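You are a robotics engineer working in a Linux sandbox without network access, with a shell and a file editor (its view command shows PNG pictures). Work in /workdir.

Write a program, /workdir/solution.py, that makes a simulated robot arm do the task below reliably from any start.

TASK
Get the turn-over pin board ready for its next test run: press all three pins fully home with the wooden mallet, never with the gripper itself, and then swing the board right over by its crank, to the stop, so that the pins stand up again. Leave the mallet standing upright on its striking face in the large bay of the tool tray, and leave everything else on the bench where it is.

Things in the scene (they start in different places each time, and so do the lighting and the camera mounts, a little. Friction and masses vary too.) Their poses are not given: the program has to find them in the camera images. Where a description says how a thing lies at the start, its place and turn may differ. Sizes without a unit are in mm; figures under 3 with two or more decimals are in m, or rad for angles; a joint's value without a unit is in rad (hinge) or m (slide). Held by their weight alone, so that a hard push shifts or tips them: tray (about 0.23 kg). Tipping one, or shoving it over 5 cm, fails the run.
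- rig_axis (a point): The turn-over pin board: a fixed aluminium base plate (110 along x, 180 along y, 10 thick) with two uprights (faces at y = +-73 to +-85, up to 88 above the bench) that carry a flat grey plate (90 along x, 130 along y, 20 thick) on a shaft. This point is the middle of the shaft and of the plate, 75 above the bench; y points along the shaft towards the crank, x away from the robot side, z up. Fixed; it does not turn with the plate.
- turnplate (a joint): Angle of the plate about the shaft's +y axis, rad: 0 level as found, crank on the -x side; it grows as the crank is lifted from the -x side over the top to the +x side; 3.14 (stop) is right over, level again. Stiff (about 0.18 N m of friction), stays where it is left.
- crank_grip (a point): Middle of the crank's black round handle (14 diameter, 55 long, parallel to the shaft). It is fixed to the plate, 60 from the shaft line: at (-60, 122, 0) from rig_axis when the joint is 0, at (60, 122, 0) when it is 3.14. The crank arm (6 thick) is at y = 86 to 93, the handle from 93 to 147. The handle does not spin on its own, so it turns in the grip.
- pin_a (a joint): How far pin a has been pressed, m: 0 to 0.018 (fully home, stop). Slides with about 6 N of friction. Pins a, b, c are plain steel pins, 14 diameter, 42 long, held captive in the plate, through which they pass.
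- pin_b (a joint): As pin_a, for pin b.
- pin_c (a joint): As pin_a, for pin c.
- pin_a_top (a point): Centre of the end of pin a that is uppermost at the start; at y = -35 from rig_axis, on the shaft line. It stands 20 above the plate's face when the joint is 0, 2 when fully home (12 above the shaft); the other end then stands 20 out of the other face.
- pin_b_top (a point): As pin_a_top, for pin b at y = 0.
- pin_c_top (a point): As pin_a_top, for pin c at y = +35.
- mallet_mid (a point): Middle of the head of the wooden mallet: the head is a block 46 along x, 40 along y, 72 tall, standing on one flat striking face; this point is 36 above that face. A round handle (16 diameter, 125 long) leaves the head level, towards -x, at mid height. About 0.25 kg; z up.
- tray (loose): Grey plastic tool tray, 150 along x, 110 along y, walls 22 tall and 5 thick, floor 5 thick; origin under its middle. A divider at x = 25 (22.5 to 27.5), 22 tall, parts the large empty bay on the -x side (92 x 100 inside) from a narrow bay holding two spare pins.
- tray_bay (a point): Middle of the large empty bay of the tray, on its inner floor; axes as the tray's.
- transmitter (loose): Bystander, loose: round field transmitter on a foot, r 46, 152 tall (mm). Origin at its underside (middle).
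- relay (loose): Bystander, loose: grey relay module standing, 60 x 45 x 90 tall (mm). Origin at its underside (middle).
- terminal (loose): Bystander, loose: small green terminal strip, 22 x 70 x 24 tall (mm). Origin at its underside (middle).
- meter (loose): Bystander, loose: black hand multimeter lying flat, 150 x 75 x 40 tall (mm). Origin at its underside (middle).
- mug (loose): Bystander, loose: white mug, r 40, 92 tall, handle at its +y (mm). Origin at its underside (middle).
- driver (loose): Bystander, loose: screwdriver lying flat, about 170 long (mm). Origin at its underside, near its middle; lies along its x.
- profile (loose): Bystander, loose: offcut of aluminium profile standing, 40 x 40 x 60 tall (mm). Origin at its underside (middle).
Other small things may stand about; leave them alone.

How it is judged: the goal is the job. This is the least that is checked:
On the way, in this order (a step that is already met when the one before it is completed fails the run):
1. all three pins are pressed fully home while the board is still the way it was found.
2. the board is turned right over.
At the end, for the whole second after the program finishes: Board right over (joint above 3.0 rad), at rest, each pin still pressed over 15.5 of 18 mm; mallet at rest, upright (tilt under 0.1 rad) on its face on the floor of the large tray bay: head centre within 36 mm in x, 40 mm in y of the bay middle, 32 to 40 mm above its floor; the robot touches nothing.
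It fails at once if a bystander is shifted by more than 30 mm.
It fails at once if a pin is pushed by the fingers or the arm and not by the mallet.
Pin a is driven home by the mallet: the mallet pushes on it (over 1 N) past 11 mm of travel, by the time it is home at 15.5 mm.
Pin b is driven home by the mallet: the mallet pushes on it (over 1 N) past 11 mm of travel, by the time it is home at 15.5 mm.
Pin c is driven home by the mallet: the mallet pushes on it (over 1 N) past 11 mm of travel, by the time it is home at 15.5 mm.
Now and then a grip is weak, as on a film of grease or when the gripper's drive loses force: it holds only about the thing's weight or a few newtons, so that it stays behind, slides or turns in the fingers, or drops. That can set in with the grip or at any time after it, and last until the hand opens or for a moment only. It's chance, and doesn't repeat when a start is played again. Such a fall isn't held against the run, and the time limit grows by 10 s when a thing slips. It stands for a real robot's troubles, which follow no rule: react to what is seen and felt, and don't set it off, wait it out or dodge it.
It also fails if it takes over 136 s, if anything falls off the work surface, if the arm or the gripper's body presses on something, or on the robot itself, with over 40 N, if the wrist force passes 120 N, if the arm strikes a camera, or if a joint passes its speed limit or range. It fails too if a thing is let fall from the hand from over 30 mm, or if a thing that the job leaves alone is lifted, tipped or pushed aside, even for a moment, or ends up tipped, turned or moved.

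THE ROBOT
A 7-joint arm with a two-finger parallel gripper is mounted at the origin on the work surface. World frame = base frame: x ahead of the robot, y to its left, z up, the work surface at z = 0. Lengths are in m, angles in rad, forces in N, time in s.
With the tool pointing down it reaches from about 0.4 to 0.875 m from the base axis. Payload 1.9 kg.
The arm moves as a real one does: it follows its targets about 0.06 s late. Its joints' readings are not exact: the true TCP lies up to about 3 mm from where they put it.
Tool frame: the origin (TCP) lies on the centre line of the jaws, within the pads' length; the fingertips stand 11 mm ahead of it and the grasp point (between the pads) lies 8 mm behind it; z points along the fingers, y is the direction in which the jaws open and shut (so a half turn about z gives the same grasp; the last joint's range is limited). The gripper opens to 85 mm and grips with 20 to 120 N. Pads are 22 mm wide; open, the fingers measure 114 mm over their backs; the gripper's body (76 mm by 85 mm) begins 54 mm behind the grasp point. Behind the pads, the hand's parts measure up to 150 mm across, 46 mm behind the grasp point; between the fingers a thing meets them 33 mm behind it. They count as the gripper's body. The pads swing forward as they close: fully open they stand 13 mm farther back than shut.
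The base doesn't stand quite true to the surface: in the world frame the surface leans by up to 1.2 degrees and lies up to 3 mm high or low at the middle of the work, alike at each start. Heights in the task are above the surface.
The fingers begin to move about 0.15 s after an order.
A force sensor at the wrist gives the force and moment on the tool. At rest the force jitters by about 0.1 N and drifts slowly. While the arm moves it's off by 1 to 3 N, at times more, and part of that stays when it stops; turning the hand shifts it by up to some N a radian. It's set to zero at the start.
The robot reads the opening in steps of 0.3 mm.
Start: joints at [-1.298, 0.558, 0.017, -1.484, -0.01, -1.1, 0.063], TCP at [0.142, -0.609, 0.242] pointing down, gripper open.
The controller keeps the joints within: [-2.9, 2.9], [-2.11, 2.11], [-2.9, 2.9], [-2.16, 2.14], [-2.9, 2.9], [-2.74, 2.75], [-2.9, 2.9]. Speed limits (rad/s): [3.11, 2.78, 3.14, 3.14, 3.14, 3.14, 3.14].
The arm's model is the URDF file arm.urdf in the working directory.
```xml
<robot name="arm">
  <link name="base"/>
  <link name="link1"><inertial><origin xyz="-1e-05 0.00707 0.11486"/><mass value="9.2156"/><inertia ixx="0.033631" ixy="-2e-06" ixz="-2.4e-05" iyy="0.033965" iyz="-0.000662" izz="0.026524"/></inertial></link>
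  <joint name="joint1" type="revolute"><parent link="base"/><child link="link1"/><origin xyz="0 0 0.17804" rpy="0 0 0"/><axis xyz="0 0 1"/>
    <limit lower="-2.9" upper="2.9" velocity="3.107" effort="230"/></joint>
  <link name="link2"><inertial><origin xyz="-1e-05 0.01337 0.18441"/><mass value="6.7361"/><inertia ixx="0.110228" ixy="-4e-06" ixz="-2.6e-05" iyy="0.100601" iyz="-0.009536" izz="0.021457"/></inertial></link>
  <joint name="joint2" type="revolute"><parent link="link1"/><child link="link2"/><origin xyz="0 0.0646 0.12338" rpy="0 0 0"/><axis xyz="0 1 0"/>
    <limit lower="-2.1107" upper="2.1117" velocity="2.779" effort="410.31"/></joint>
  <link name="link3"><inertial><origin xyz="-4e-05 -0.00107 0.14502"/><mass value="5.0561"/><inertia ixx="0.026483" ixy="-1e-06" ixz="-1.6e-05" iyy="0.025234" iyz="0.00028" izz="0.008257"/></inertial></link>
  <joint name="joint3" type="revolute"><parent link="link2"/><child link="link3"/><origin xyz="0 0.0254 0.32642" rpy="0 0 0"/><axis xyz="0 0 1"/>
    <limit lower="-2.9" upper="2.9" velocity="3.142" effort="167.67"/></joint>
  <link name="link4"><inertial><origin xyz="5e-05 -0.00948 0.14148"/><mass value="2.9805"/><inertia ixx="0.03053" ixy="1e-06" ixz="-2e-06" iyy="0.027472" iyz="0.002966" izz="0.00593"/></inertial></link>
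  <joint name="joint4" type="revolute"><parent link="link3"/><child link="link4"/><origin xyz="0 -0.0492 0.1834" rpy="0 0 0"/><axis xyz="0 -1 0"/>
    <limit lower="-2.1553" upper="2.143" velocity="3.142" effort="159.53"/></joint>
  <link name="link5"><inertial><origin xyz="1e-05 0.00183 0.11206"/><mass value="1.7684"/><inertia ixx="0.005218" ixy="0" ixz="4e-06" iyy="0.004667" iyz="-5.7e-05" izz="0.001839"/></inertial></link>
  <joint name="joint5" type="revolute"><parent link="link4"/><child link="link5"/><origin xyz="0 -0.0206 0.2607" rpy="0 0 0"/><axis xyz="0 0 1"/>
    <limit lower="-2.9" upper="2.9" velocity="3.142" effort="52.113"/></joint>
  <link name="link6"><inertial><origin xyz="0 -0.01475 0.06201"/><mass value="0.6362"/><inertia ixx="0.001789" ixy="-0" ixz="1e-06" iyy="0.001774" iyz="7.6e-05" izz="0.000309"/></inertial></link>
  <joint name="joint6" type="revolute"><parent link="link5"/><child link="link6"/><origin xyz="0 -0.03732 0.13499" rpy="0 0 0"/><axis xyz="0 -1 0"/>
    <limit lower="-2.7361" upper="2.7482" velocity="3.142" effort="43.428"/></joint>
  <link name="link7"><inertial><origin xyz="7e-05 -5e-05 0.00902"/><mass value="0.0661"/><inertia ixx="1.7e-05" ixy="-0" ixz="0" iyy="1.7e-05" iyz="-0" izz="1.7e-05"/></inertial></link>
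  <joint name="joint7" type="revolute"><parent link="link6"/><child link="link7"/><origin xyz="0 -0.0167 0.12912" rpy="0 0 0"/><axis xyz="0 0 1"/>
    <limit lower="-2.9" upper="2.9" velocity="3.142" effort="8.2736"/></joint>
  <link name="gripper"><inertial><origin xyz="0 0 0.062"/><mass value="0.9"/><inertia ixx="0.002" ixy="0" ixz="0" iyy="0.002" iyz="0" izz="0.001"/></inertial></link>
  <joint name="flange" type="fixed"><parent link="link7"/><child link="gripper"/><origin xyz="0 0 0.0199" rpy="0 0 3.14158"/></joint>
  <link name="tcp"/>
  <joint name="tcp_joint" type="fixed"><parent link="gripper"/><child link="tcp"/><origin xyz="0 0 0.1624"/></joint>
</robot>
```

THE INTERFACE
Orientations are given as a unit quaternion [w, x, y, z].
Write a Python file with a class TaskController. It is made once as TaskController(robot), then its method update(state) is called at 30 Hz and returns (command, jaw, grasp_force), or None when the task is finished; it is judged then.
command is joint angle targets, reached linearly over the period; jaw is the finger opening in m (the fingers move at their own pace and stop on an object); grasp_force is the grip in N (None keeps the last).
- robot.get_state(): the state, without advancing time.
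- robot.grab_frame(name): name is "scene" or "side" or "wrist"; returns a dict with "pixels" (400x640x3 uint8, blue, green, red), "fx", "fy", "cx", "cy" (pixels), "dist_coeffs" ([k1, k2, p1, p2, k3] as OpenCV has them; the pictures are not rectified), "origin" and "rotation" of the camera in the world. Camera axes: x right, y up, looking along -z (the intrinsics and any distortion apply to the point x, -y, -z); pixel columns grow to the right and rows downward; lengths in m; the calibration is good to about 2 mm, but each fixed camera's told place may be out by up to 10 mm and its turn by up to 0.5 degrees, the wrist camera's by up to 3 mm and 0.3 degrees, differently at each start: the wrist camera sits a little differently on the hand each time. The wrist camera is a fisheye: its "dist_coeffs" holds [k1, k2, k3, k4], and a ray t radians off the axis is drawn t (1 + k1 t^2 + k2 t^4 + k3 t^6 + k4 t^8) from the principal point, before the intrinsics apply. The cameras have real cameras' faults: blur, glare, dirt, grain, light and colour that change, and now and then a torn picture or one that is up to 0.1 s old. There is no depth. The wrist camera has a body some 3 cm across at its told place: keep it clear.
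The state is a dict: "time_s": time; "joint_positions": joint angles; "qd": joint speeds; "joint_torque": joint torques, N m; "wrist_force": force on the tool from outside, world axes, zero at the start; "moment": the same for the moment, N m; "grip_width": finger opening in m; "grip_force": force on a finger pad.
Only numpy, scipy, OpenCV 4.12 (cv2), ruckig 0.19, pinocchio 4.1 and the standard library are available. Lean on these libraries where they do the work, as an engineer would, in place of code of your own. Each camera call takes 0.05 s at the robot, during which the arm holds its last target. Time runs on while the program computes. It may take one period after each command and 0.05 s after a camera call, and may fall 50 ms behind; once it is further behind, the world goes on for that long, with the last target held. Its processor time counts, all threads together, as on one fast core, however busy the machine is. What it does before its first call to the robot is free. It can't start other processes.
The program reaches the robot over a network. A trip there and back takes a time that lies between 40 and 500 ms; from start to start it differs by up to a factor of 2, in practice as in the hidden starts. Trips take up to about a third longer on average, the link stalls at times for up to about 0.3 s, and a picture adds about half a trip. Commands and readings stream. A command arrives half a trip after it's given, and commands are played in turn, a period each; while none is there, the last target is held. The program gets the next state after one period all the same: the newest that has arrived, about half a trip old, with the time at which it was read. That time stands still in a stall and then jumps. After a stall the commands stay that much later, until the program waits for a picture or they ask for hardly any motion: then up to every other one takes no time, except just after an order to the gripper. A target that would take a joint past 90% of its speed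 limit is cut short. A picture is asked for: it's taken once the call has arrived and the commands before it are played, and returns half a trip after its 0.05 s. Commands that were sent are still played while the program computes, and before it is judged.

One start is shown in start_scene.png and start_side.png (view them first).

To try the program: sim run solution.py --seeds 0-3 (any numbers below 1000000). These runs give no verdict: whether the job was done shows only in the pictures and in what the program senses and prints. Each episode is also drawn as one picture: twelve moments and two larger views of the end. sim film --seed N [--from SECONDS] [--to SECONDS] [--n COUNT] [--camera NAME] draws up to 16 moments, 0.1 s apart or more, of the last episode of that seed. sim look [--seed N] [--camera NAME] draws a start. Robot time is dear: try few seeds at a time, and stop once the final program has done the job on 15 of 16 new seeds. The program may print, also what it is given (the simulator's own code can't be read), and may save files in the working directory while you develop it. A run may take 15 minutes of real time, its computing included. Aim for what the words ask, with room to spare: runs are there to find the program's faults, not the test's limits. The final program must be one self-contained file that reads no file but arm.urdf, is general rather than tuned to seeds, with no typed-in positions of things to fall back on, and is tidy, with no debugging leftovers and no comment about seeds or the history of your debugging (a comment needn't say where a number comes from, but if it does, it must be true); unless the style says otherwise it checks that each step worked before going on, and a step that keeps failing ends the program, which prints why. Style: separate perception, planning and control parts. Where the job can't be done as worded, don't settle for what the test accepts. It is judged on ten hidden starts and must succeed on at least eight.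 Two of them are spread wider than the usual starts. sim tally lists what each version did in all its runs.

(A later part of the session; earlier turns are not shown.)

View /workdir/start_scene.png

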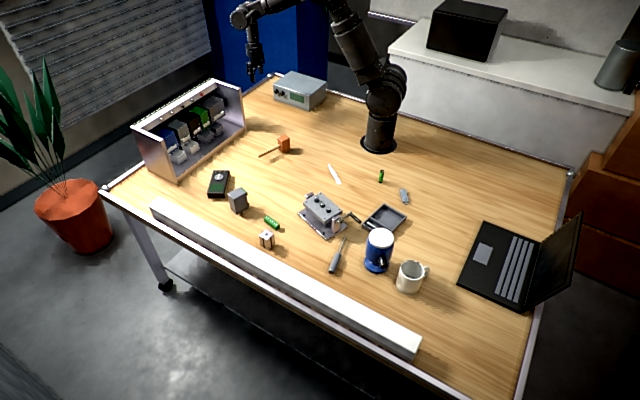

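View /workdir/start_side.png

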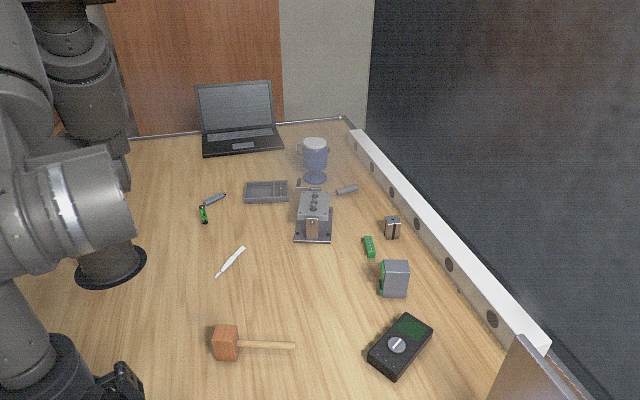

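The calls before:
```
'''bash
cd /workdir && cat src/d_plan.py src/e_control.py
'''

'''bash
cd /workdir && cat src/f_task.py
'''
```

```text
# ======================================================================================
# PLANNING
# ======================================================================================

JAW_OPEN = 85 * MM
CAMERA_OFFSET = np.array([68, -10, -131]) * MM
HOVER_HEIGHT = 0.22     # TCP height at which the hand, and the mallet in it, clear all bystanders
TOPPLED = 0.35          # tilt from which the mallet has to be turned upright before it is carried
CRANK_GRIP_Y = 126 * MM
CRANK_JAW = 30 * MM
CRANK_PUSHED = (0.33, 2.55)     # range of crank angle plus hand lean in which one pad can push the crank
CRANK_OVERTRAVEL = 19 * MM      # how far below the stop the hand may go; the handle lags in the pads


class Kinematics:
    LIMITS = np.array([2.89, 2.1, 2.89, 2.14, 2.89, 2.73, 2.89])
    RESERVE = np.array([0.05, 0.05, 0.05, 0.025, 0.05, 0.05, 0.08])     # left by plans for later corrections
    TWISTS = (0.0, -0.4, 0.4, -0.8, 0.8)    # of the upper arm; they widen the wrist's range and the near reach
    WRIST_BEND = 0.25                       # least bend that keeps the wrist off its singularity

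    def __init__(self):
        self.model = pin.buildModelFromUrdf("arm.urdf")
        self.data = self.model.createData()
        self.tcp = self.model.getFrameId("tcp")

    def forward(self, q):
        pin.framesForwardKinematics(self.model, self.data, np.asarray(q))
        return self.data.oMf[self.tcp].homogeneous.copy()

    def inverse(self, T, q):
        """Joint angles for T by damped Newton steps from q, whose twist is kept; None if there are none."""
        q = np.array(q, float)
        moving = [0, 1, 3, 4, 5, 6]
        for _ in range(30):
            now = self.forward(q)
            error = np.r_[T[:3, 3] - now[:3, 3], pin.log3(T[:3, :3] @ now[:3, :3].T)]
            if np.abs(error).max() < 1e-5:
                return q
            J = pin.computeFrameJacobian(self.model, self.data, q, self.tcp, pin.LOCAL_WORLD_ALIGNED)[:, moving]
            step = np.linalg.solve(J.T @ J + 1e-5 * np.eye(6), J.T @ error)
            q[moving] += step * min(1, 0.4 / np.abs(step).max())
        return None

    def allowed(self, q, planning=True):
        return (q is not None and (np.abs(q) < self.LIMITS - planning * self.RESERVE).all()
                and q[5] < -self.WRIST_BEND * (1 if planning else 0.5))

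    def can_follow(self, q, poses):
        """Whether straight moves from q through the poses stay within the limits."""
        for A, B in zip([self.forward(q), *poses], poses):
            for u in (1 / 3, 2 / 3, 1):
                q = self.inverse(blend(A, B, u), q)
                if not self.allowed(q):
                    return False
        return True

    def entry(self, poses):
        """Joint angles for the first pose from which the others can be followed, or None."""
        bearing = np.arctan2(poses[0][1, 3], poses[0][0, 3])
        for twist in self.TWISTS:
            q = self.inverse(poses[0], [bearing - 0.7 * twist, 0.5, twist, -1.7, -0.5 * twist, -0.9,
                                        bearing - yaw_of(poses[0]) + 0.5 * twist])
            if q is not None:
                q[6] = wrap(q[6])
                if self.allowed(q) and self.can_follow(q, poses[1:]):
                    return q
        return None

    def cheapest(self, options, purpose):
        """Of (cost, poses, payload) options, the cheapest that the arm can follow: (entry angles, payload)."""
        for _, poses, payload in sorted(options, key=lambda option: option[0]):
            q = self.entry(poses)
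            if q is not None:
                return q, payload
        raise TaskFailure(f"no way within the arm's reach to {purpose}")


def hand_down(xyz, yaw):
    """Tool pose pointing straight down, with the camera's side towards yaw."""
    return pose(xyz, yaw, roll=np.pi)


def at_height(T, height):
    return shifted(T, (height - T[2, 3]) * UP)


def backed_off(T, distance):
    return T @ pose((0, 0, -distance))


def hand_points(opening):
    """Points on the outside of fingers, body and camera, in the tool frame."""
    share = opening / JAW_OPEN
    finger = np.array([(11, 14.5 + 42.5 * share, 11), (19, 32 + 43 * share, -25 - 28 * share),
                       (19, 63 + 8 * share, -76 - 24 * share)])
    side = np.vstack([np.linspace(finger[:-1], finger[1:], 5).reshape(-1, 3), [(38, 43, -62), (38, 43, -120)]])
    points = [side * (x, y, 1) for x in (-1, 1) for y in (-1, 1)]
    return np.vstack([np.vstack(points) * MM, CAMERA_OFFSET + box_corners(34 * MM)])


def handle_points(start, margin):
    """Points under the mallet's handle from start outwards, widened by a margin, in the mallet's frame."""
    return np.array(list(product(-np.linspace(start, HANDLE_END + margin, 10),
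                                 np.linspace(-1, 1, 5) * (8 * MM + margin), [-8 * MM])))


@dataclass
class Grasp:
    """A hold on the mallet's head: the tool pose in the mallet's frame, and the width between the pads."""
    tool: np.ndarray
    width: float

    @property
    def jaw(self):
        """Opening with which the fingers pass the head."""
        return self.width + 26 * MM


def mallet_grasps():
    """(cost, grasp) for each hold on the head's upper end. Best is straight down, across the cheeks,
    towards the centre of mass, with the handle under the camera."""
    for lean, flip in product((0, 0.25, -0.25, 0.5, -0.5, 0.78, -0.78), (0, np.pi)):
        reach = HEAD_HALF[2] * np.cos(lean) + HEAD_HALF[0] * abs(np.sin(lean))
        tool = pose((-11 * MM, 0, 0), pitch=lean) @ hand_down((reach - 28 * MM) * UP, np.pi + flip)
        yield abs(lean) + 0.3 * (flip > 0), Grasp(tool, HEAD_SIZE[1])
        tool = pose(roll=lean) @ hand_down((0, 10 * MM * np.sin(lean), 23 * MM), np.pi / 2 + flip)
        yield abs(lean) + 0.7, Grasp(tool, HEAD_SIZE[0])


class Planner:
    """Chooses hand poses that the arm can reach and that keep clear of the things on the bench."""

    def __init__(self, kinematics):
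        self.kinematics = kinematics
        self.rig = self.clutter = None

    def rig_posts(self):
        """The board and the room that the hand needs at the crank, as upright cylinders."""
        spots = [(0, -45, 62), (0, 45, 62), (-60, 124, 30), (0, 124, 30), (60, 124, 30)]
        return [(apply(self.rig, (x * MM, y * MM, 0))[:2], radius * MM, 0.09) for x, y, radius in spots]

    def viewpoint(self, spots, yaw, height):
        """Joint angles that put the camera above the first of the spots in reach, or else near one of them."""
        options = []
        for (rank, xy), turn, outward in product(enumerate(spots), (0, 0.4, -0.4, 0.8, -0.8),
                                                 (0, 0.03, 0.06, 0.1, 0.15, 0.25, -0.05, -0.1, -0.2)):
            T = hand_down((*(xy + outward * unit(xy)), height), yaw + turn)
            T = shifted(T, -T[:3, :3] @ CAMERA_OFFSET * [1, 1, 0])
            options.append((0.035 * rank + 0.1 * abs(turn) + abs(outward), [T], None))
        return self.kinematics.cheapest(options, "take a picture")[0]

    @staticmethod
    def pick_path(mallet, grasp):
        """Hover, approach, grasp and lifted poses."""
        at = mallet @ grasp.tool
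        near = backed_off(at, 55 * MM)
        height = max(HOVER_HEIGHT, near[2, 3] + 0.04)
        return [at_height(near, height), near, at, at_height(at, height)]

    @staticmethod
    def rightings(tool, held):
        """Poses a little above the tool's in which the mallet is upright, least swing of the handle first."""
        turn = Rotation.align_vectors([UP], [(tool @ np.linalg.inv(held))[:3, 2]])[0].as_matrix()
        for swing in (0, 0.8, -0.8, 1.5, -1.5):
            T = pose(tool[:3, 3] + 40 * MM * UP, swing)
            T[:3, :3] = T[:3, :3] @ turn @ tool[:3, :3]
            yield T

    def pick(self, mallet):
        """Entry angles and grasp with which the mallet can be lifted and, if it has toppled, turned upright."""
        options = []
        for cost, grasp in mallet_grasps():
            path = self.pick_path(mallet, grasp)
            if path[2][2, 2] < -np.cos(1.0):
                cost += 2.5 * tilt_of(path[2]) ** 2 + self.clutter.risk(apply(path[2], hand_points(grasp.jaw)))
                if tilt_of(mallet) < TOPPLED:
                    options.append((cost, path, grasp))
                else:
                    options += [(cost, path + [T], grasp) for T in self.rightings(path[-1], grasp.tool)]
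        return self.kinematics.cheapest(options, "pick up the mallet")

    def right(self, q, held):
        for T in self.rightings(self.kinematics.forward(q), held):
            if self.kinematics.can_follow(q, [T]):
                return T
        raise TaskFailure("no way within the arm's reach to turn the mallet upright")

    def on_pin(self, index, heading, height):
        """Mallet pose with its face a height above the plate at a pin. The handle lies along the row, towards
        the pins that are still to do, and the face is set back from them."""
        return self.rig @ pose((0, PIN_Y[index], PLATE_TOP + height + HEAD_HALF[2]), heading) @ pose((6 * MM, 0, 0))

    def press(self, held):
        """Entry angles and (heading, pin order) for pressing; held is the tool pose in the mallet's frame."""
        options = []
        for cost, heading, order in ((0, np.pi / 2, (2, 1, 0)), (0.15, -np.pi / 2, (0, 1, 2))):
            lowest = [self.on_pin(i, heading, -8 * MM) for i in order]
            points = [apply(lowest[-1], handle_points(90 * MM, 10 * MM))]
            points += [apply(T @ held, hand_points(HEAD_SIZE[1])) for T in lowest]
            path = [at_height(lowest[0] @ held, HOVER_HEIGHT)] + [T @ held for T in lowest]
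            options.append((cost + self.clutter.risk(np.vstack(points)), path, (heading, order)))
        return self.kinematics.cheapest(options, "press the pins")

    def set_down(self, spot, held, jaw, q):
        """Entry angles and mallet pose for standing it on a spot with its handle over free bench."""
        options = []
        now = yaw_of(self.kinematics.forward(q) @ np.linalg.inv(held))
        handle = np.vstack([handle_points(50 * MM, margin) for margin in (5 * MM, 25 * MM, 45 * MM)])
        for yaw in np.radians(np.arange(0, 360, 10)):
            mallet = pose(spot + HEAD_HALF[2] * UP, yaw)
            at = mallet @ held
            cost = (2 * self.clutter.risk(apply(mallet, handle)) + self.clutter.risk(apply(at, hand_points(jaw)))
                    + self.clutter.risk(apply(mallet, handle[:50]), self.rig_posts(), 40 * MM)
                    + 0.02 * abs(wrap(yaw - now)))
            path = [at_height(at, HOVER_HEIGHT), shifted(at, -10 * MM * UP), backed_off(at, 55 * MM)]
            options.append((cost, path, mallet))
        return self.kinematics.cheapest(options, "set the mallet down")

    def on_crank(self, angle, lean, jaw=0.0):
        """Tool pose on the crank's handle, leaning back towards the robot side by lean.

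        With the jaws open, the rear pad is put against the handle. The handle rolls along the pad that pushes
        it, so the hand rises a little faster than that: friction then helps the crank instead of wedging it.
        """
        depth = np.interp(angle + lean, (CRANK_PUSHED[0], 1.15), (13 * MM, 4 * MM))
        handle = apply(pose(SHAFT_Z * UP, pitch=angle), (-CRANK_RADIUS, CRANK_GRIP_Y, 0))
        gap = max(0.0, jaw - CRANK_HANDLE) / 2
        return self.rig @ pose(handle, pitch=-lean) @ hand_down((gap, 0, -depth), -np.pi / 2)

    def beyond_stop(self, lean):
        return shifted(self.on_crank(np.pi, lean), -CRANK_OVERTRAVEL * UP)

    def crank(self, start, end, posts):
        """Entry angles and the hand's lean at both ends of a turn of the crank."""
        options = []
        for first, last in product((0, 0.25, 0.5, -0.25), (0, 0.25, 0.45, 0.6, -0.25)):
            arc = [self.on_crank(a, b) for a, b in np.linspace((start, first), (end, last), 7)]
            near, away = backed_off(arc[0], 45 * MM), backed_off(arc[-1], 45 * MM)
            path = [at_height(near, HOVER_HEIGHT), near, *arc, self.beyond_stop(last), away,
                    at_height(away, HOVER_HEIGHT)]
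            hand = np.vstack([apply(T, hand_points(CRANK_JAW)) for T in path[1:-1]])
            cost = 0.1 * abs(first) + 0.1 * abs(last) + 0.05 * (min(first, last) < 0)
            options.append((cost + self.clutter.risk(hand, posts, 30 * MM), path, (first, last)))
        return self.kinematics.cheapest(options, "turn the crank")


# ======================================================================================
# CONTROL
# ======================================================================================

class Arm:
    """Streams joint targets. Each move is a generator that yields once per control period."""

    JOINT_SPEED = (1.3, 1.1, 1.3, 1.3, 1.5, 1.5, 2.2)
    JOINT_ACCEL = (2.5, 2.0, 2.5, 2.5, 4.0, 4.0, 6.0)

    def __init__(self, robot, kinematics):
        self.robot, self.kinematics = robot, kinematics
        self.state = self.q = None
        self.jaw, self.grip = JAW_OPEN, 40.0
        self.stale = 0
        self.sent = deque(maxlen=2)
        self.forces = deque(maxlen=6)
        self.force_zero = np.zeros(3)
        self.camera_error = np.zeros(3)     # told minus true place of the wrist camera, in tool axes

    def observe(self, state):
        if self.state is None:
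            self.q = np.array(state["joint_positions"])
        self.sent.append(self.q)
        fresh = self.state is None or state["time_s"] > self.state["time_s"]
        self.stale = 0 if fresh else self.stale + 1
        self.state = state
        if fresh:
            self.forces.append(np.array(state["wrist_force"]))

    @property
    def target(self):
        return self.kinematics.forward(self.q)

    @property
    def actual(self):
        return self.kinematics.forward(self.state["joint_positions"])

    @property
    def width(self):
        return self.state["grip_width"]

    @property
    def force(self):
        """Outside force on the tool since the last tare."""
        return np.mean(list(self.forces)[-2:], axis=0) - self.force_zero

    def tare(self):
        self.force_zero = np.mean(self.forces, axis=0)

    def wait(self, seconds):
        for _ in range(round(seconds / DT)):
            yield

    def settle(self, timeout=2.0):
        """Wait until the readings show the arm at rest on its target."""
        still = 0
        for _ in range(round(timeout / DT)):
            near = np.abs(self.state["joint_positions"] - self.q).max() < 0.008
            still = still + (not self.stale) if near and np.abs(self.state["qd"]).max() < 0.015 else 0
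            if still >= 4:
                return
            yield

    def set_jaw(self, jaw, grip=None, timeout=3.0):
        """Order an opening and wait until the fingers have got there or stopped on something."""
        start, widths = self.width, deque(maxlen=5)
        self.jaw, self.grip = jaw, grip or self.grip
        for _ in range(round(timeout / DT)):
            yield
            if not self.stale:
                widths.append(self.width)
            begun = abs(self.width - start) > 1 * MM or abs(self.width - jaw) < 2 * MM
            if begun and len(widths) == widths.maxlen and np.ptp(widths) < 0.4 * MM:
                return

    @staticmethod
    def _profile(start, goal, speed, accel):
        """Jerk-limited rest-to-rest samples along the straight line from start to goal."""
        request, trajectory = InputParameter(len(start)), Trajectory(len(start))
        request.current_position, request.target_position = list(start), list(goal)
        request.max_velocity, request.max_acceleration = list(speed), list(accel)
        request.max_jerk = [8 * a for a in accel]
        request.synchronization = Synchronization.Phase
        Ruckig(len(start)).calculate(request, trajectory)
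        times = np.arange(1, np.ceil(trajectory.duration / DT) + 1) * DT
        return [np.array(trajectory.at_time(min(t, trajectory.duration))[0]) for t in times]

    def travel(self, goal, pace=1.0):
        """Joint-space move through free space."""
        speed, accel = np.multiply(self.JOINT_SPEED, pace), np.multiply(self.JOINT_ACCEL, pace)
        for self.q in self._profile(self.q, goal, speed, accel):
            yield

    def brake(self):
        """Bring an interrupted move smoothly to rest."""
        step = self.sent[-1] - self.sent[0]
        for share in np.linspace(0.9, 0, 9):
            self.q = self.q + share * step
            yield

    def follow(self, path, length, speed, stop=None):
        """Track path(u) for u from 0 to 1. Returns True if stop() cut it short.

        A guarded move does not advance while the readings are stalled.
        """
        length = max(length, 0.1 * MM)
        for s, in self._profile([0.0], [length], [speed], [0.7]):
            while stop and self.stale > 1:
                yield
            if stop and stop():
                return True
            goal = self.kinematics.inverse(path(s / length), self.q)
            if not self.kinematics.allowed(goal, planning=False):
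                raise TaskFailure("a straight move leaves the arm's range")
            periods = int(np.abs(goal - self.q).max() / (2.0 * DT)) + 1
            for self.q in np.linspace(self.q, goal, periods + 1)[1:]:
                yield
        return False

    def line(self, T, speed=0.22, stop=None):
        start = self.target
        distance, angle = separation(start, T)
        return (yield from self.follow(lambda u: blend(start, T, u), np.hypot(distance, 0.25 * angle), speed, stop))

    def push(self, T, speed, force):
        """Move down towards T until the upward force passes a limit. Returns the tool's pose then, or None."""
        def felt():
            return self.force[2] > force or np.linalg.norm(self.force) > 2 * force + 15

        if not (yield from self.line(T, speed, felt)):
            for _ in range(round(1.0 / DT)):
                if felt() or abs(self.actual[2, 3] - T[2, 3]) < 0.7 * MM:
                    break
                yield
        return self.actual if felt() else None

    def look(self, clear=CLEAR_OPEN):
        """A wrist picture taken with the arm at rest."""
        yield from self.wait(0.35)
        frame = self.robot.grab_frame("wrist")
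        tool = self.kinematics.forward(self.robot.get_state()["joint_positions"])
        return View({**frame, "origin": frame["origin"] - tool[:3, :3] @ self.camera_error}, tool, clear)
```

```text
# ======================================================================================
# TASK
# ======================================================================================

class Dropped(Exception):
    """The fingers have closed on nothing: the mallet has left the hand."""


class Setback(Exception):
    """A step with the mallet went wrong in a way that a fresh grasp may cure."""


class Task:
    MALLET_GRIP = 60.0
    CRANK_GRIP = 20.0
    CARRY_PACE = 0.6
    PIN_STOP_FORCE = 14.0       # well above a pin's friction
    CRANK_STOP_FORCE = 20.0     # well above the friction of the shaft and of the handle in the pads
    JAM_FORCE = 55.0
    TOUCH_FORCE = 3.0
    PALM_DEPTH = 41 * MM        # a held thing meets the hand this far behind the TCP

    def __init__(self, robot):
        kinematics = Kinematics()
        self.arm, self.planner = Arm(robot, kinematics), Planner(kinematics)
        self.rig = self.tray = self.mallet = None
        self.grasp = None
        self.held = None            # tool pose in the mallet's frame while it is in the hand
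        self.pins_to_do = {0, 1, 2}
        self.creep_from = 5 * MM    # height above a pin's expected stop from which the press goes slowly

    def say(self, text):
        print(f"[{self.arm.state['time_s']:5.1f} s] {text}")

    def run(self):
        yield from self.survey()
        yield from self.use_mallet()
        angle = yield from self.check_pins()
        if self.pins_to_do:
            yield from self.use_mallet()
        yield from self.turn_board(angle)
        self.say("done")

    # ---- finding things ----

    def look_from(self, spots, yaw, height):
        yield from self.arm.travel(self.planner.viewpoint(np.atleast_2d(spots), yaw, height))
        return (yield from self.arm.look())

    def sweep(self, radius, bearings):
        views = []
        for bearing in bearings:
            views.append((yield from self.look_from(pose(yaw=bearing)[:2, 0] * radius, bearing, 0.32)))
        return views

    def survey(self):
        yield from self.arm.line(at_height(self.arm.target, 0.32), 0.3)
        views = []
        for radius, bearings in ((0.56, (-0.66, 0, 0.66)), (0.62, (0.85, 0.3, -0.3, -0.85)), (0.52, (-0.9, 0, 0.9))):
            views += yield from self.sweep(radius, bearings)
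            self.rig, rig_score = find_rig(views)
            self.tray, tray_score = find_tray(views, self.rig)
            self.mallet, mallet_score = find_mallet(views)
            self.say(f"match: board {rig_score:.2f}, tray {tray_score:.2f}, mallet {mallet_score:.2f}")
            if rig_score > 0.42 and tray_score > 0.62 and mallet_score > 0.5:
                break
        else:
            raise TaskFailure("the board, the tray and the mallet were not all found")
        close_views = yield from self.measure_rig()
        self.planner.rig = self.rig
        self.planner.clutter = Clutter(views + close_views, self.rig, self.tray, find_transmitter(views))

    def measure_rig(self):
        """Two close pictures half a turn apart, which also show the camera's sideways mounting error."""
        views, fits = [], []
        for side in (1, -1):
            for _ in range(3):
                xy = apply(self.rig, (0, 0.02 - 0.015 * side, 0))[:2]
                view = yield from self.look_from(xy, yaw_of(self.rig) + side * np.pi / 2, HOVER_HEIGHT)
                fit = fit_pose(RIG, self.rig, [view], ON_BENCH)
                if edge_score(RIG, fit, [view]) > 0.42 and separation(fit, self.rig)[0] < 15 * MM:
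                    views.append(view)
                    fits.append(fit)
                    break
        if not fits:
            raise TaskFailure("the board was not recognised from close by")
        self.rig = blend(fits[0], fits[-1], 0.5)
        turn = (views[0].tool - views[-1].tool)[:2, :2]
        if np.linalg.norm(turn) > 2:
            error = np.linalg.solve(turn, (fits[0] - fits[-1])[:2, 3])
            self.arm.camera_error[:2] = np.clip(error, -5 * MM, 5 * MM)
        return views

    def refind_mallet(self, near):
        """Find the mallet after a mishap at a place, and guess which of its like ends was uppermost."""
        arm = self.arm
        yield from arm.line(backed_off(arm.target, 40 * MM), 0.1)
        yield from arm.line(at_height(arm.target, max(0.25, arm.target[2, 3])))
        arm.jaw = JAW_OPEN
        bearing = np.arctan2(near[1], near[0])
        views = []
        for side in (-1, 1):
            views.append((yield from self.look_from(near[:2] + side * 0.09 * pose(yaw=bearing)[:2, 1], bearing, 0.25)))
        mallet, score = find_fallen_mallet(views, near, 0.3)
        if score < 0.55:
            views += yield from self.sweep(0.56, (0.66, 0, -0.66))
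            mallet, score = find_fallen_mallet(views, near, 0.6)
            if score < 0.45:
                raise TaskFailure("the mallet was not found again")
        upper_end = UP if tilt_of(mallet) < 1.0 else mallet[:3, 3] - near
        self.mallet = mallet if mallet[:3, 2] @ upper_end > 0 else mallet @ pose(roll=np.pi)
        if tilt_of(self.mallet) < 0.08:
            self.mallet = pose(self.mallet[:3, 3], yaw_of(self.mallet))
        self.tray = refit_tray(self.tray, views)
        self.say(f"mallet found again, tilted {tilt_of(mallet):.2f} rad, match {score:.2f}")

    # ---- the mallet ----

    def mallet_lost(self):
        return self.held is not None and self.arm.width < self.grasp.width - 10 * MM

    def use_mallet(self):
        """Press the pins that are still to do and stow the mallet, starting afresh after each mishap."""
        for _ in range(6):
            try:
                support = self.mallet[:3, 3] - HEAD_HALF[2] * UP
                stood_firm = tilt_of(self.mallet) < 0.1 and support[2] < 12 * MM
                yield from self.fetch_mallet()
                if stood_firm and not (yield from self.check_hold()):
                    yield from self.set_down(support)
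                    continue
                if self.pins_to_do:
                    yield from self.press_pins()
                yield from self.set_down(apply(self.tray, BAY_MIDDLE))
            except Dropped:
                self.say("the mallet fell from the hand")
                self.held, place = None, self.arm.actual[:3, 3]
                yield from self.arm.brake()
                yield from self.refind_mallet(place)
            except Setback as setback:
                self.say(str(setback))
                yield from self.refind_mallet(self.arm.target[:3, 3])
            if self.stowed() and not self.pins_to_do:
                self.say("the mallet stands in the bay")
                return
        raise TaskFailure("the work with the mallet kept failing")

    def stowed(self):
        x, y, z = apply(np.linalg.inv(self.tray), self.mallet[:3, 3]) - BAY_MIDDLE
        return abs(x) < 20 * MM and abs(y) < 24 * MM and z < HEAD_HALF[2] + 8 * MM and tilt_of(self.mallet) < 0.08

    def look_at_mallet(self):
        """Update the mallet's pose from a picture taken where the hand now is."""
        for _ in range(3):
            view = yield from self.arm.look()
            if tilt_of(self.mallet) < 0.02:
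                fit, score = fit_mallet([view], self.mallet[:3, 3], spread=np.multiply(ON_BENCH, (1, 1, 0.2, 1, 1, 1)))
            else:
                fit = fit_pose(MALLET, self.mallet, [view], LOOSE / (1, 1, 10, 10, 10, 2))
                score = mallet_score(fit, [view])
            if score > 0.42:
                self.mallet = fit
                return
        raise Setback("the mallet is not where it was expected")

    def fetch_mallet(self):
        arm = self.arm
        for _ in range(3):
            entry, self.grasp = self.planner.pick(self.mallet)
            yield from arm.travel(entry)
            planned = self.mallet
            yield from self.look_at_mallet()
            distance, angle = separation(planned, self.mallet)
            _, near, at, lifted = self.planner.pick_path(self.mallet, self.grasp)
            if distance < 20 * MM and angle < 0.15 and arm.kinematics.can_follow(arm.q, [near, at, lifted]):
                break
        else:
            raise Setback("the pictures of the mallet do not agree")
        arm.jaw = self.grasp.jaw
        yield from arm.line(near)
        yield from arm.line(at, 0.1)
        yield from self.close_on_mallet()
        yield from self.lift(15 * MM)
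        yield from arm.line(at_height(arm.target, lifted[2, 3]))
        if tilt_of(self.mallet) >= TOPPLED:
            yield from arm.line(self.planner.right(arm.q, self.held))

    def close_on_mallet(self):
        arm = self.arm
        yield from arm.wait(0.15)
        yield from arm.set_jaw(0.0, self.MALLET_GRIP)
        if abs(arm.width - self.grasp.width) > 3.5 * MM:
            width = arm.width
            yield from arm.set_jaw(min(JAW_OPEN, max(width + 15 * MM, self.grasp.jaw)))
            raise Setback(f"the fingers closed to {width / MM:.0f} mm, which is not the mallet's head")
        self.held = self.grasp.tool

    def see_hold(self):
        """Tool pose in the mallet's frame from a picture. The pads leave it free only in their own plane."""
        for _ in range(2):
            view = yield from self.arm.look(CLEAR_HOLDING)
            mallet, score = mallet_in_hand(view, view.tool @ np.linalg.inv(self.held))
            if score > 0.35:
                change = np.linalg.inv(view.tool) @ mallet @ self.held
                centre = (np.linalg.inv(view.tool) @ mallet)[:3, 3]
                in_tool = pose(pitch=pin.log3(change[:3, :3])[1]) @ np.linalg.inv(self.held)
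                in_tool[:3, 3] = centre * [1, 0, 1]
                return np.linalg.inv(in_tool)
        self.say("the mallet cannot be made out in the hand")
        return self.held

    def check_hold(self, allowed=7 * MM):
        """Measure the hold again. False if two pictures show the mallet turned, or slid by more than allowed."""
        for _ in range(2):
            seen = yield from self.see_hold()
            slid, turned = separation(np.linalg.inv(self.held), np.linalg.inv(seen))
            if slid < allowed and turned < 0.1:
                self.held = blend(self.held, seen, 0.6)
                return True
        self.say(f"the mallet has slid {slid / MM:.0f} mm and turned {turned:.2f} rad in the hand")
        self.held = seen
        return False

    def lift(self, height):
        """Raise the mallet off what it stands on. If it lags behind, put it back and take a new grip."""
        for _ in range(3):
            start = self.arm.target
            yield from self.arm.line(shifted(start, height * UP), 0.05)
            if (yield from self.check_hold(allowed=9 * MM)):
                return
            yield from self.arm.settle()
            self.arm.tare()
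            yield from self.arm.push(start, 12 * MM, 2 * self.TOUCH_FORCE)
            yield from self.regrip()
        raise TaskFailure("the mallet keeps slipping from the fingers")

    def regrip(self):
        """Open the hand round the supported mallet and close it again in the proper place."""
        arm = self.arm
        self.say("taking a new grip")
        expected, self.held = arm.target @ np.linalg.inv(self.held), None
        yield from arm.set_jaw(self.grasp.width + 14 * MM)
        view = yield from arm.look(CLEAR_HOLDING)
        mallet, score = mallet_in_hand(view, expected)
        distance, angle = separation(mallet @ self.grasp.tool, arm.target)
        if score < 0.35 or distance > 30 * MM or angle > 0.35:
            raise Setback("the mallet did not stay in place between the fingers")
        yield from arm.line(mallet @ self.grasp.tool, 0.06)
        yield from self.close_on_mallet()

    def press_pins(self):
        """Press each pin that is still to do. Stops early, mallet in hand, if the hold is not fit for it."""
        arm = self.arm
        if tilt_of(self.held) > 0.55:
            return
        entry, (heading, order) = self.planner.press(self.held)
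        yield from arm.travel(entry, self.CARRY_PACE)
        yield from self.check_hold()
        for index in order:
            for _ in range(2):
                if tilt_of(self.held) > 0.55:
                    break
                if index in self.pins_to_do and (yield from self.press_pin(index, heading)):
                    self.pins_to_do.remove(index)
        yield from arm.line(at_height(arm.target, HOVER_HEIGHT))

    def press_pin(self, index, heading):
        """Press until the pin's stop is felt. True if that happens no higher than the stop should be."""
        arm = self.arm

        def at(height):
            return self.planner.on_pin(index, heading, height) @ self.held

        clear = PIN_PROUD + 7 * MM
        head_top = apply(np.linalg.inv(self.held), box_corners(HEAD_SIZE))[:, 2].min()
        room_to_slide = self.PALM_DEPTH + head_top
        yield from arm.line(at(clear))
        yield from arm.settle()
        arm.tare()
        yield from arm.line(at(PIN_HOME + self.creep_from), 20 * MM, lambda: arm.force[2] > self.PIN_STOP_FORCE)
        stop = yield from arm.push(at(PIN_HOME - room_to_slide - 8 * MM), 3 * MM, self.PIN_STOP_FORCE)
        if stop is None:
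            self.say(f"pin {'abc'[index]}: no stop felt")
            excess = None
        else:
            excess = stop[2, 3] - at(PIN_HOME)[2, 3]
            self.say(f"pin {'abc'[index]}: stop felt {excess / MM:+.1f} mm from where it was expected")
            yield from arm.line(at_height(arm.target, stop[2, 3]))
        if excess is None or excess < -7 * MM:
            yield from self.check_hold()
            yield from self.regrip()
        elif -4 * MM < excess < 7 * MM:
            self.creep_from = excess + 3.5 * MM
        yield from self.lift(clear - PIN_HOME)
        return excess is not None and excess < 7 * MM

    def set_down(self, spot):
        """Stand the mallet on a spot, let go and look at how it stands."""
        arm = self.arm
        for _ in range(2):
            entry, mallet = self.planner.set_down(spot, self.held, self.grasp.jaw, arm.q)
            yield from arm.travel(entry, self.CARRY_PACE)
            if (yield from self.check_hold()):
                break
        at = mallet @ self.held
        yield from arm.line(shifted(at, 8 * MM * UP), 0.18)
        yield from arm.settle()
        arm.tare()
        touch = yield from arm.push(shifted(at, -12 * MM * UP), 4 * MM, self.TOUCH_FORCE)
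        if touch is not None:
            yield from arm.line(at_height(arm.target, touch[2, 3]))
        self.held, self.mallet = None, mallet
        yield from arm.set_jaw(self.grasp.jaw)
        yield from arm.line(backed_off(arm.target, 55 * MM), 0.15)
        arm.jaw = JAW_OPEN
        yield from arm.line(at_height(arm.target, HOVER_HEIGHT))
        if touch is None or touch[2, 3] > at[2, 3] + 7 * MM:
            raise Setback("the mallet did not touch down at the expected height")
        yield from self.look_at_mallet()

    # ---- the board ----

    def see_angle(self):
        """Angle of the plate, and the slanting picture that shows it."""
        spots = apply(self.rig, [(-0.15, 0.035, 0), (0.15, 0.035, 0)])[:, :2]
        for order in (1, 1, -1):
            view = yield from self.look_from(spots[::order], yaw_of(self.rig) - np.pi / 2, HOVER_HEIGHT)
            angle, score = plate_angle(self.rig, view)
            if score > 0.35:
                return angle, view
        raise TaskFailure("the angle of the board cannot be made out")

    def check_pins(self):
        """Put any pin that is seen standing up back on the list. Returns the angle of the plate."""
        angle, view = yield from self.see_angle()
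        heights = pin_heights(self.rig, view)
        self.say(f"plate at {angle:.2f} rad, pins seen {np.round(heights / MM, 1)} mm above it")
        if abs(angle) > 0.25:
            raise TaskFailure("the board was turned before the pins were checked")
        self.pins_to_do = set(np.flatnonzero(heights > PIN_HOME + 4 * MM))
        return angle if angle > 0.12 else 0.0

    def turn_board(self, angle):
        for _ in range(4):
            felt = yield from self.crank_from(angle)
            angle, _ = yield from self.see_angle()
            self.say(f"plate at {angle:.2f} rad, stop {'felt' if felt else 'not felt'}")
            if angle > (3.03 if felt else 3.1):
                return
        raise TaskFailure("the board does not go right over")

    def crank_from(self, start):
        """Take the crank at an angle, swing it to the far stop and withdraw. True if the stop was felt."""
        arm, planner = self.arm, self.planner
        start = float(np.clip(start, 0, np.pi))
        end = max(start, np.pi - 0.15)
        entry, leans = planner.crank(start, end, [(self.mallet[:2, 3], 31 * MM, 77 * MM)])
        first = planner.on_crank(start, leans[0])
        arm.jaw = CRANK_JAW
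        yield from arm.travel(entry)
        yield from arm.line(backed_off(first, 45 * MM))
        yield from arm.line(first, 0.1)
        yield from arm.settle()
        arm.tare()
        felt = False
        if (yield from self.pinch_crank()) and (yield from self.swing_crank((start, leans[0]), (end, leans[1]))):
            felt = (yield from arm.push(planner.beyond_stop(leans[1]), 4 * MM, self.CRANK_STOP_FORCE)) is not None
        yield from arm.set_jaw(CRANK_JAW)
        yield from arm.line(backed_off(arm.target, 55 * MM), 0.12)
        yield from arm.line(at_height(arm.target, HOVER_HEIGHT))
        arm.jaw = JAW_OPEN
        return felt

    def pinch_crank(self):
        yield from self.arm.set_jaw(0.0, self.CRANK_GRIP)
        if abs(self.arm.width - CRANK_HANDLE) < 4 * MM:
            return True
        self.say(f"the fingers closed to {self.arm.width / MM:.0f} mm, which is not the crank's handle")
        return False

    def swing_crank(self, start, end):
        """Carry the pinched crank between two (angle, lean) pairs. False if it jams or is lost.

        The pads pinch it only where it moves along them; in between they open a little and one pushes it.
        """
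        arm, planner = self.arm, self.planner
        start, end = np.array(start), np.array(end)
        shares = np.interp(CRANK_PUSHED, (start.sum(), end.sum() + 1e-9), (0, 1))
        marks = [start + share * (end - start) for share in (0, *shares, 1)]
        for a, b, jaw in zip(marks, marks[1:], (0.0, CRANK_HANDLE + 5 * MM, 0.0)):
            if np.allclose(a, b):
                continue
            if jaw:
                yield from arm.set_jaw(jaw)
            yield from arm.line(planner.on_crank(*a, jaw), 0.02)
            if (yield from arm.follow(lambda u: planner.on_crank(*(a + u * (b - a)), jaw), CRANK_RADIUS * abs(b - a).max(),
                                      0.05 if jaw else 0.03, lambda: np.linalg.norm(arm.force) > self.JAM_FORCE)):
                self.say("the crank jammed")
                return False
            if jaw:
                yield from arm.line(planner.on_crank(*b), 0.02)
                if not (yield from self.pinch_crank()):
                    return False
        return True


class TaskController:
    def __init__(self, robot):
        self.task = Task(robot)
        self.arm = self.task.arm
        self.steps = self.task.run()

    def update(self, state):
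        self.arm.observe(state)
        try:
            if self.task.mallet_lost():
                self.steps.throw(Dropped())
            else:
                next(self.steps)
        except StopIteration:
            return None
        except TaskFailure as failure:
            self.task.say(f"giving up: {failure}")
            return None
        return self.arm.q, self.arm.jaw, self.arm.grip
```

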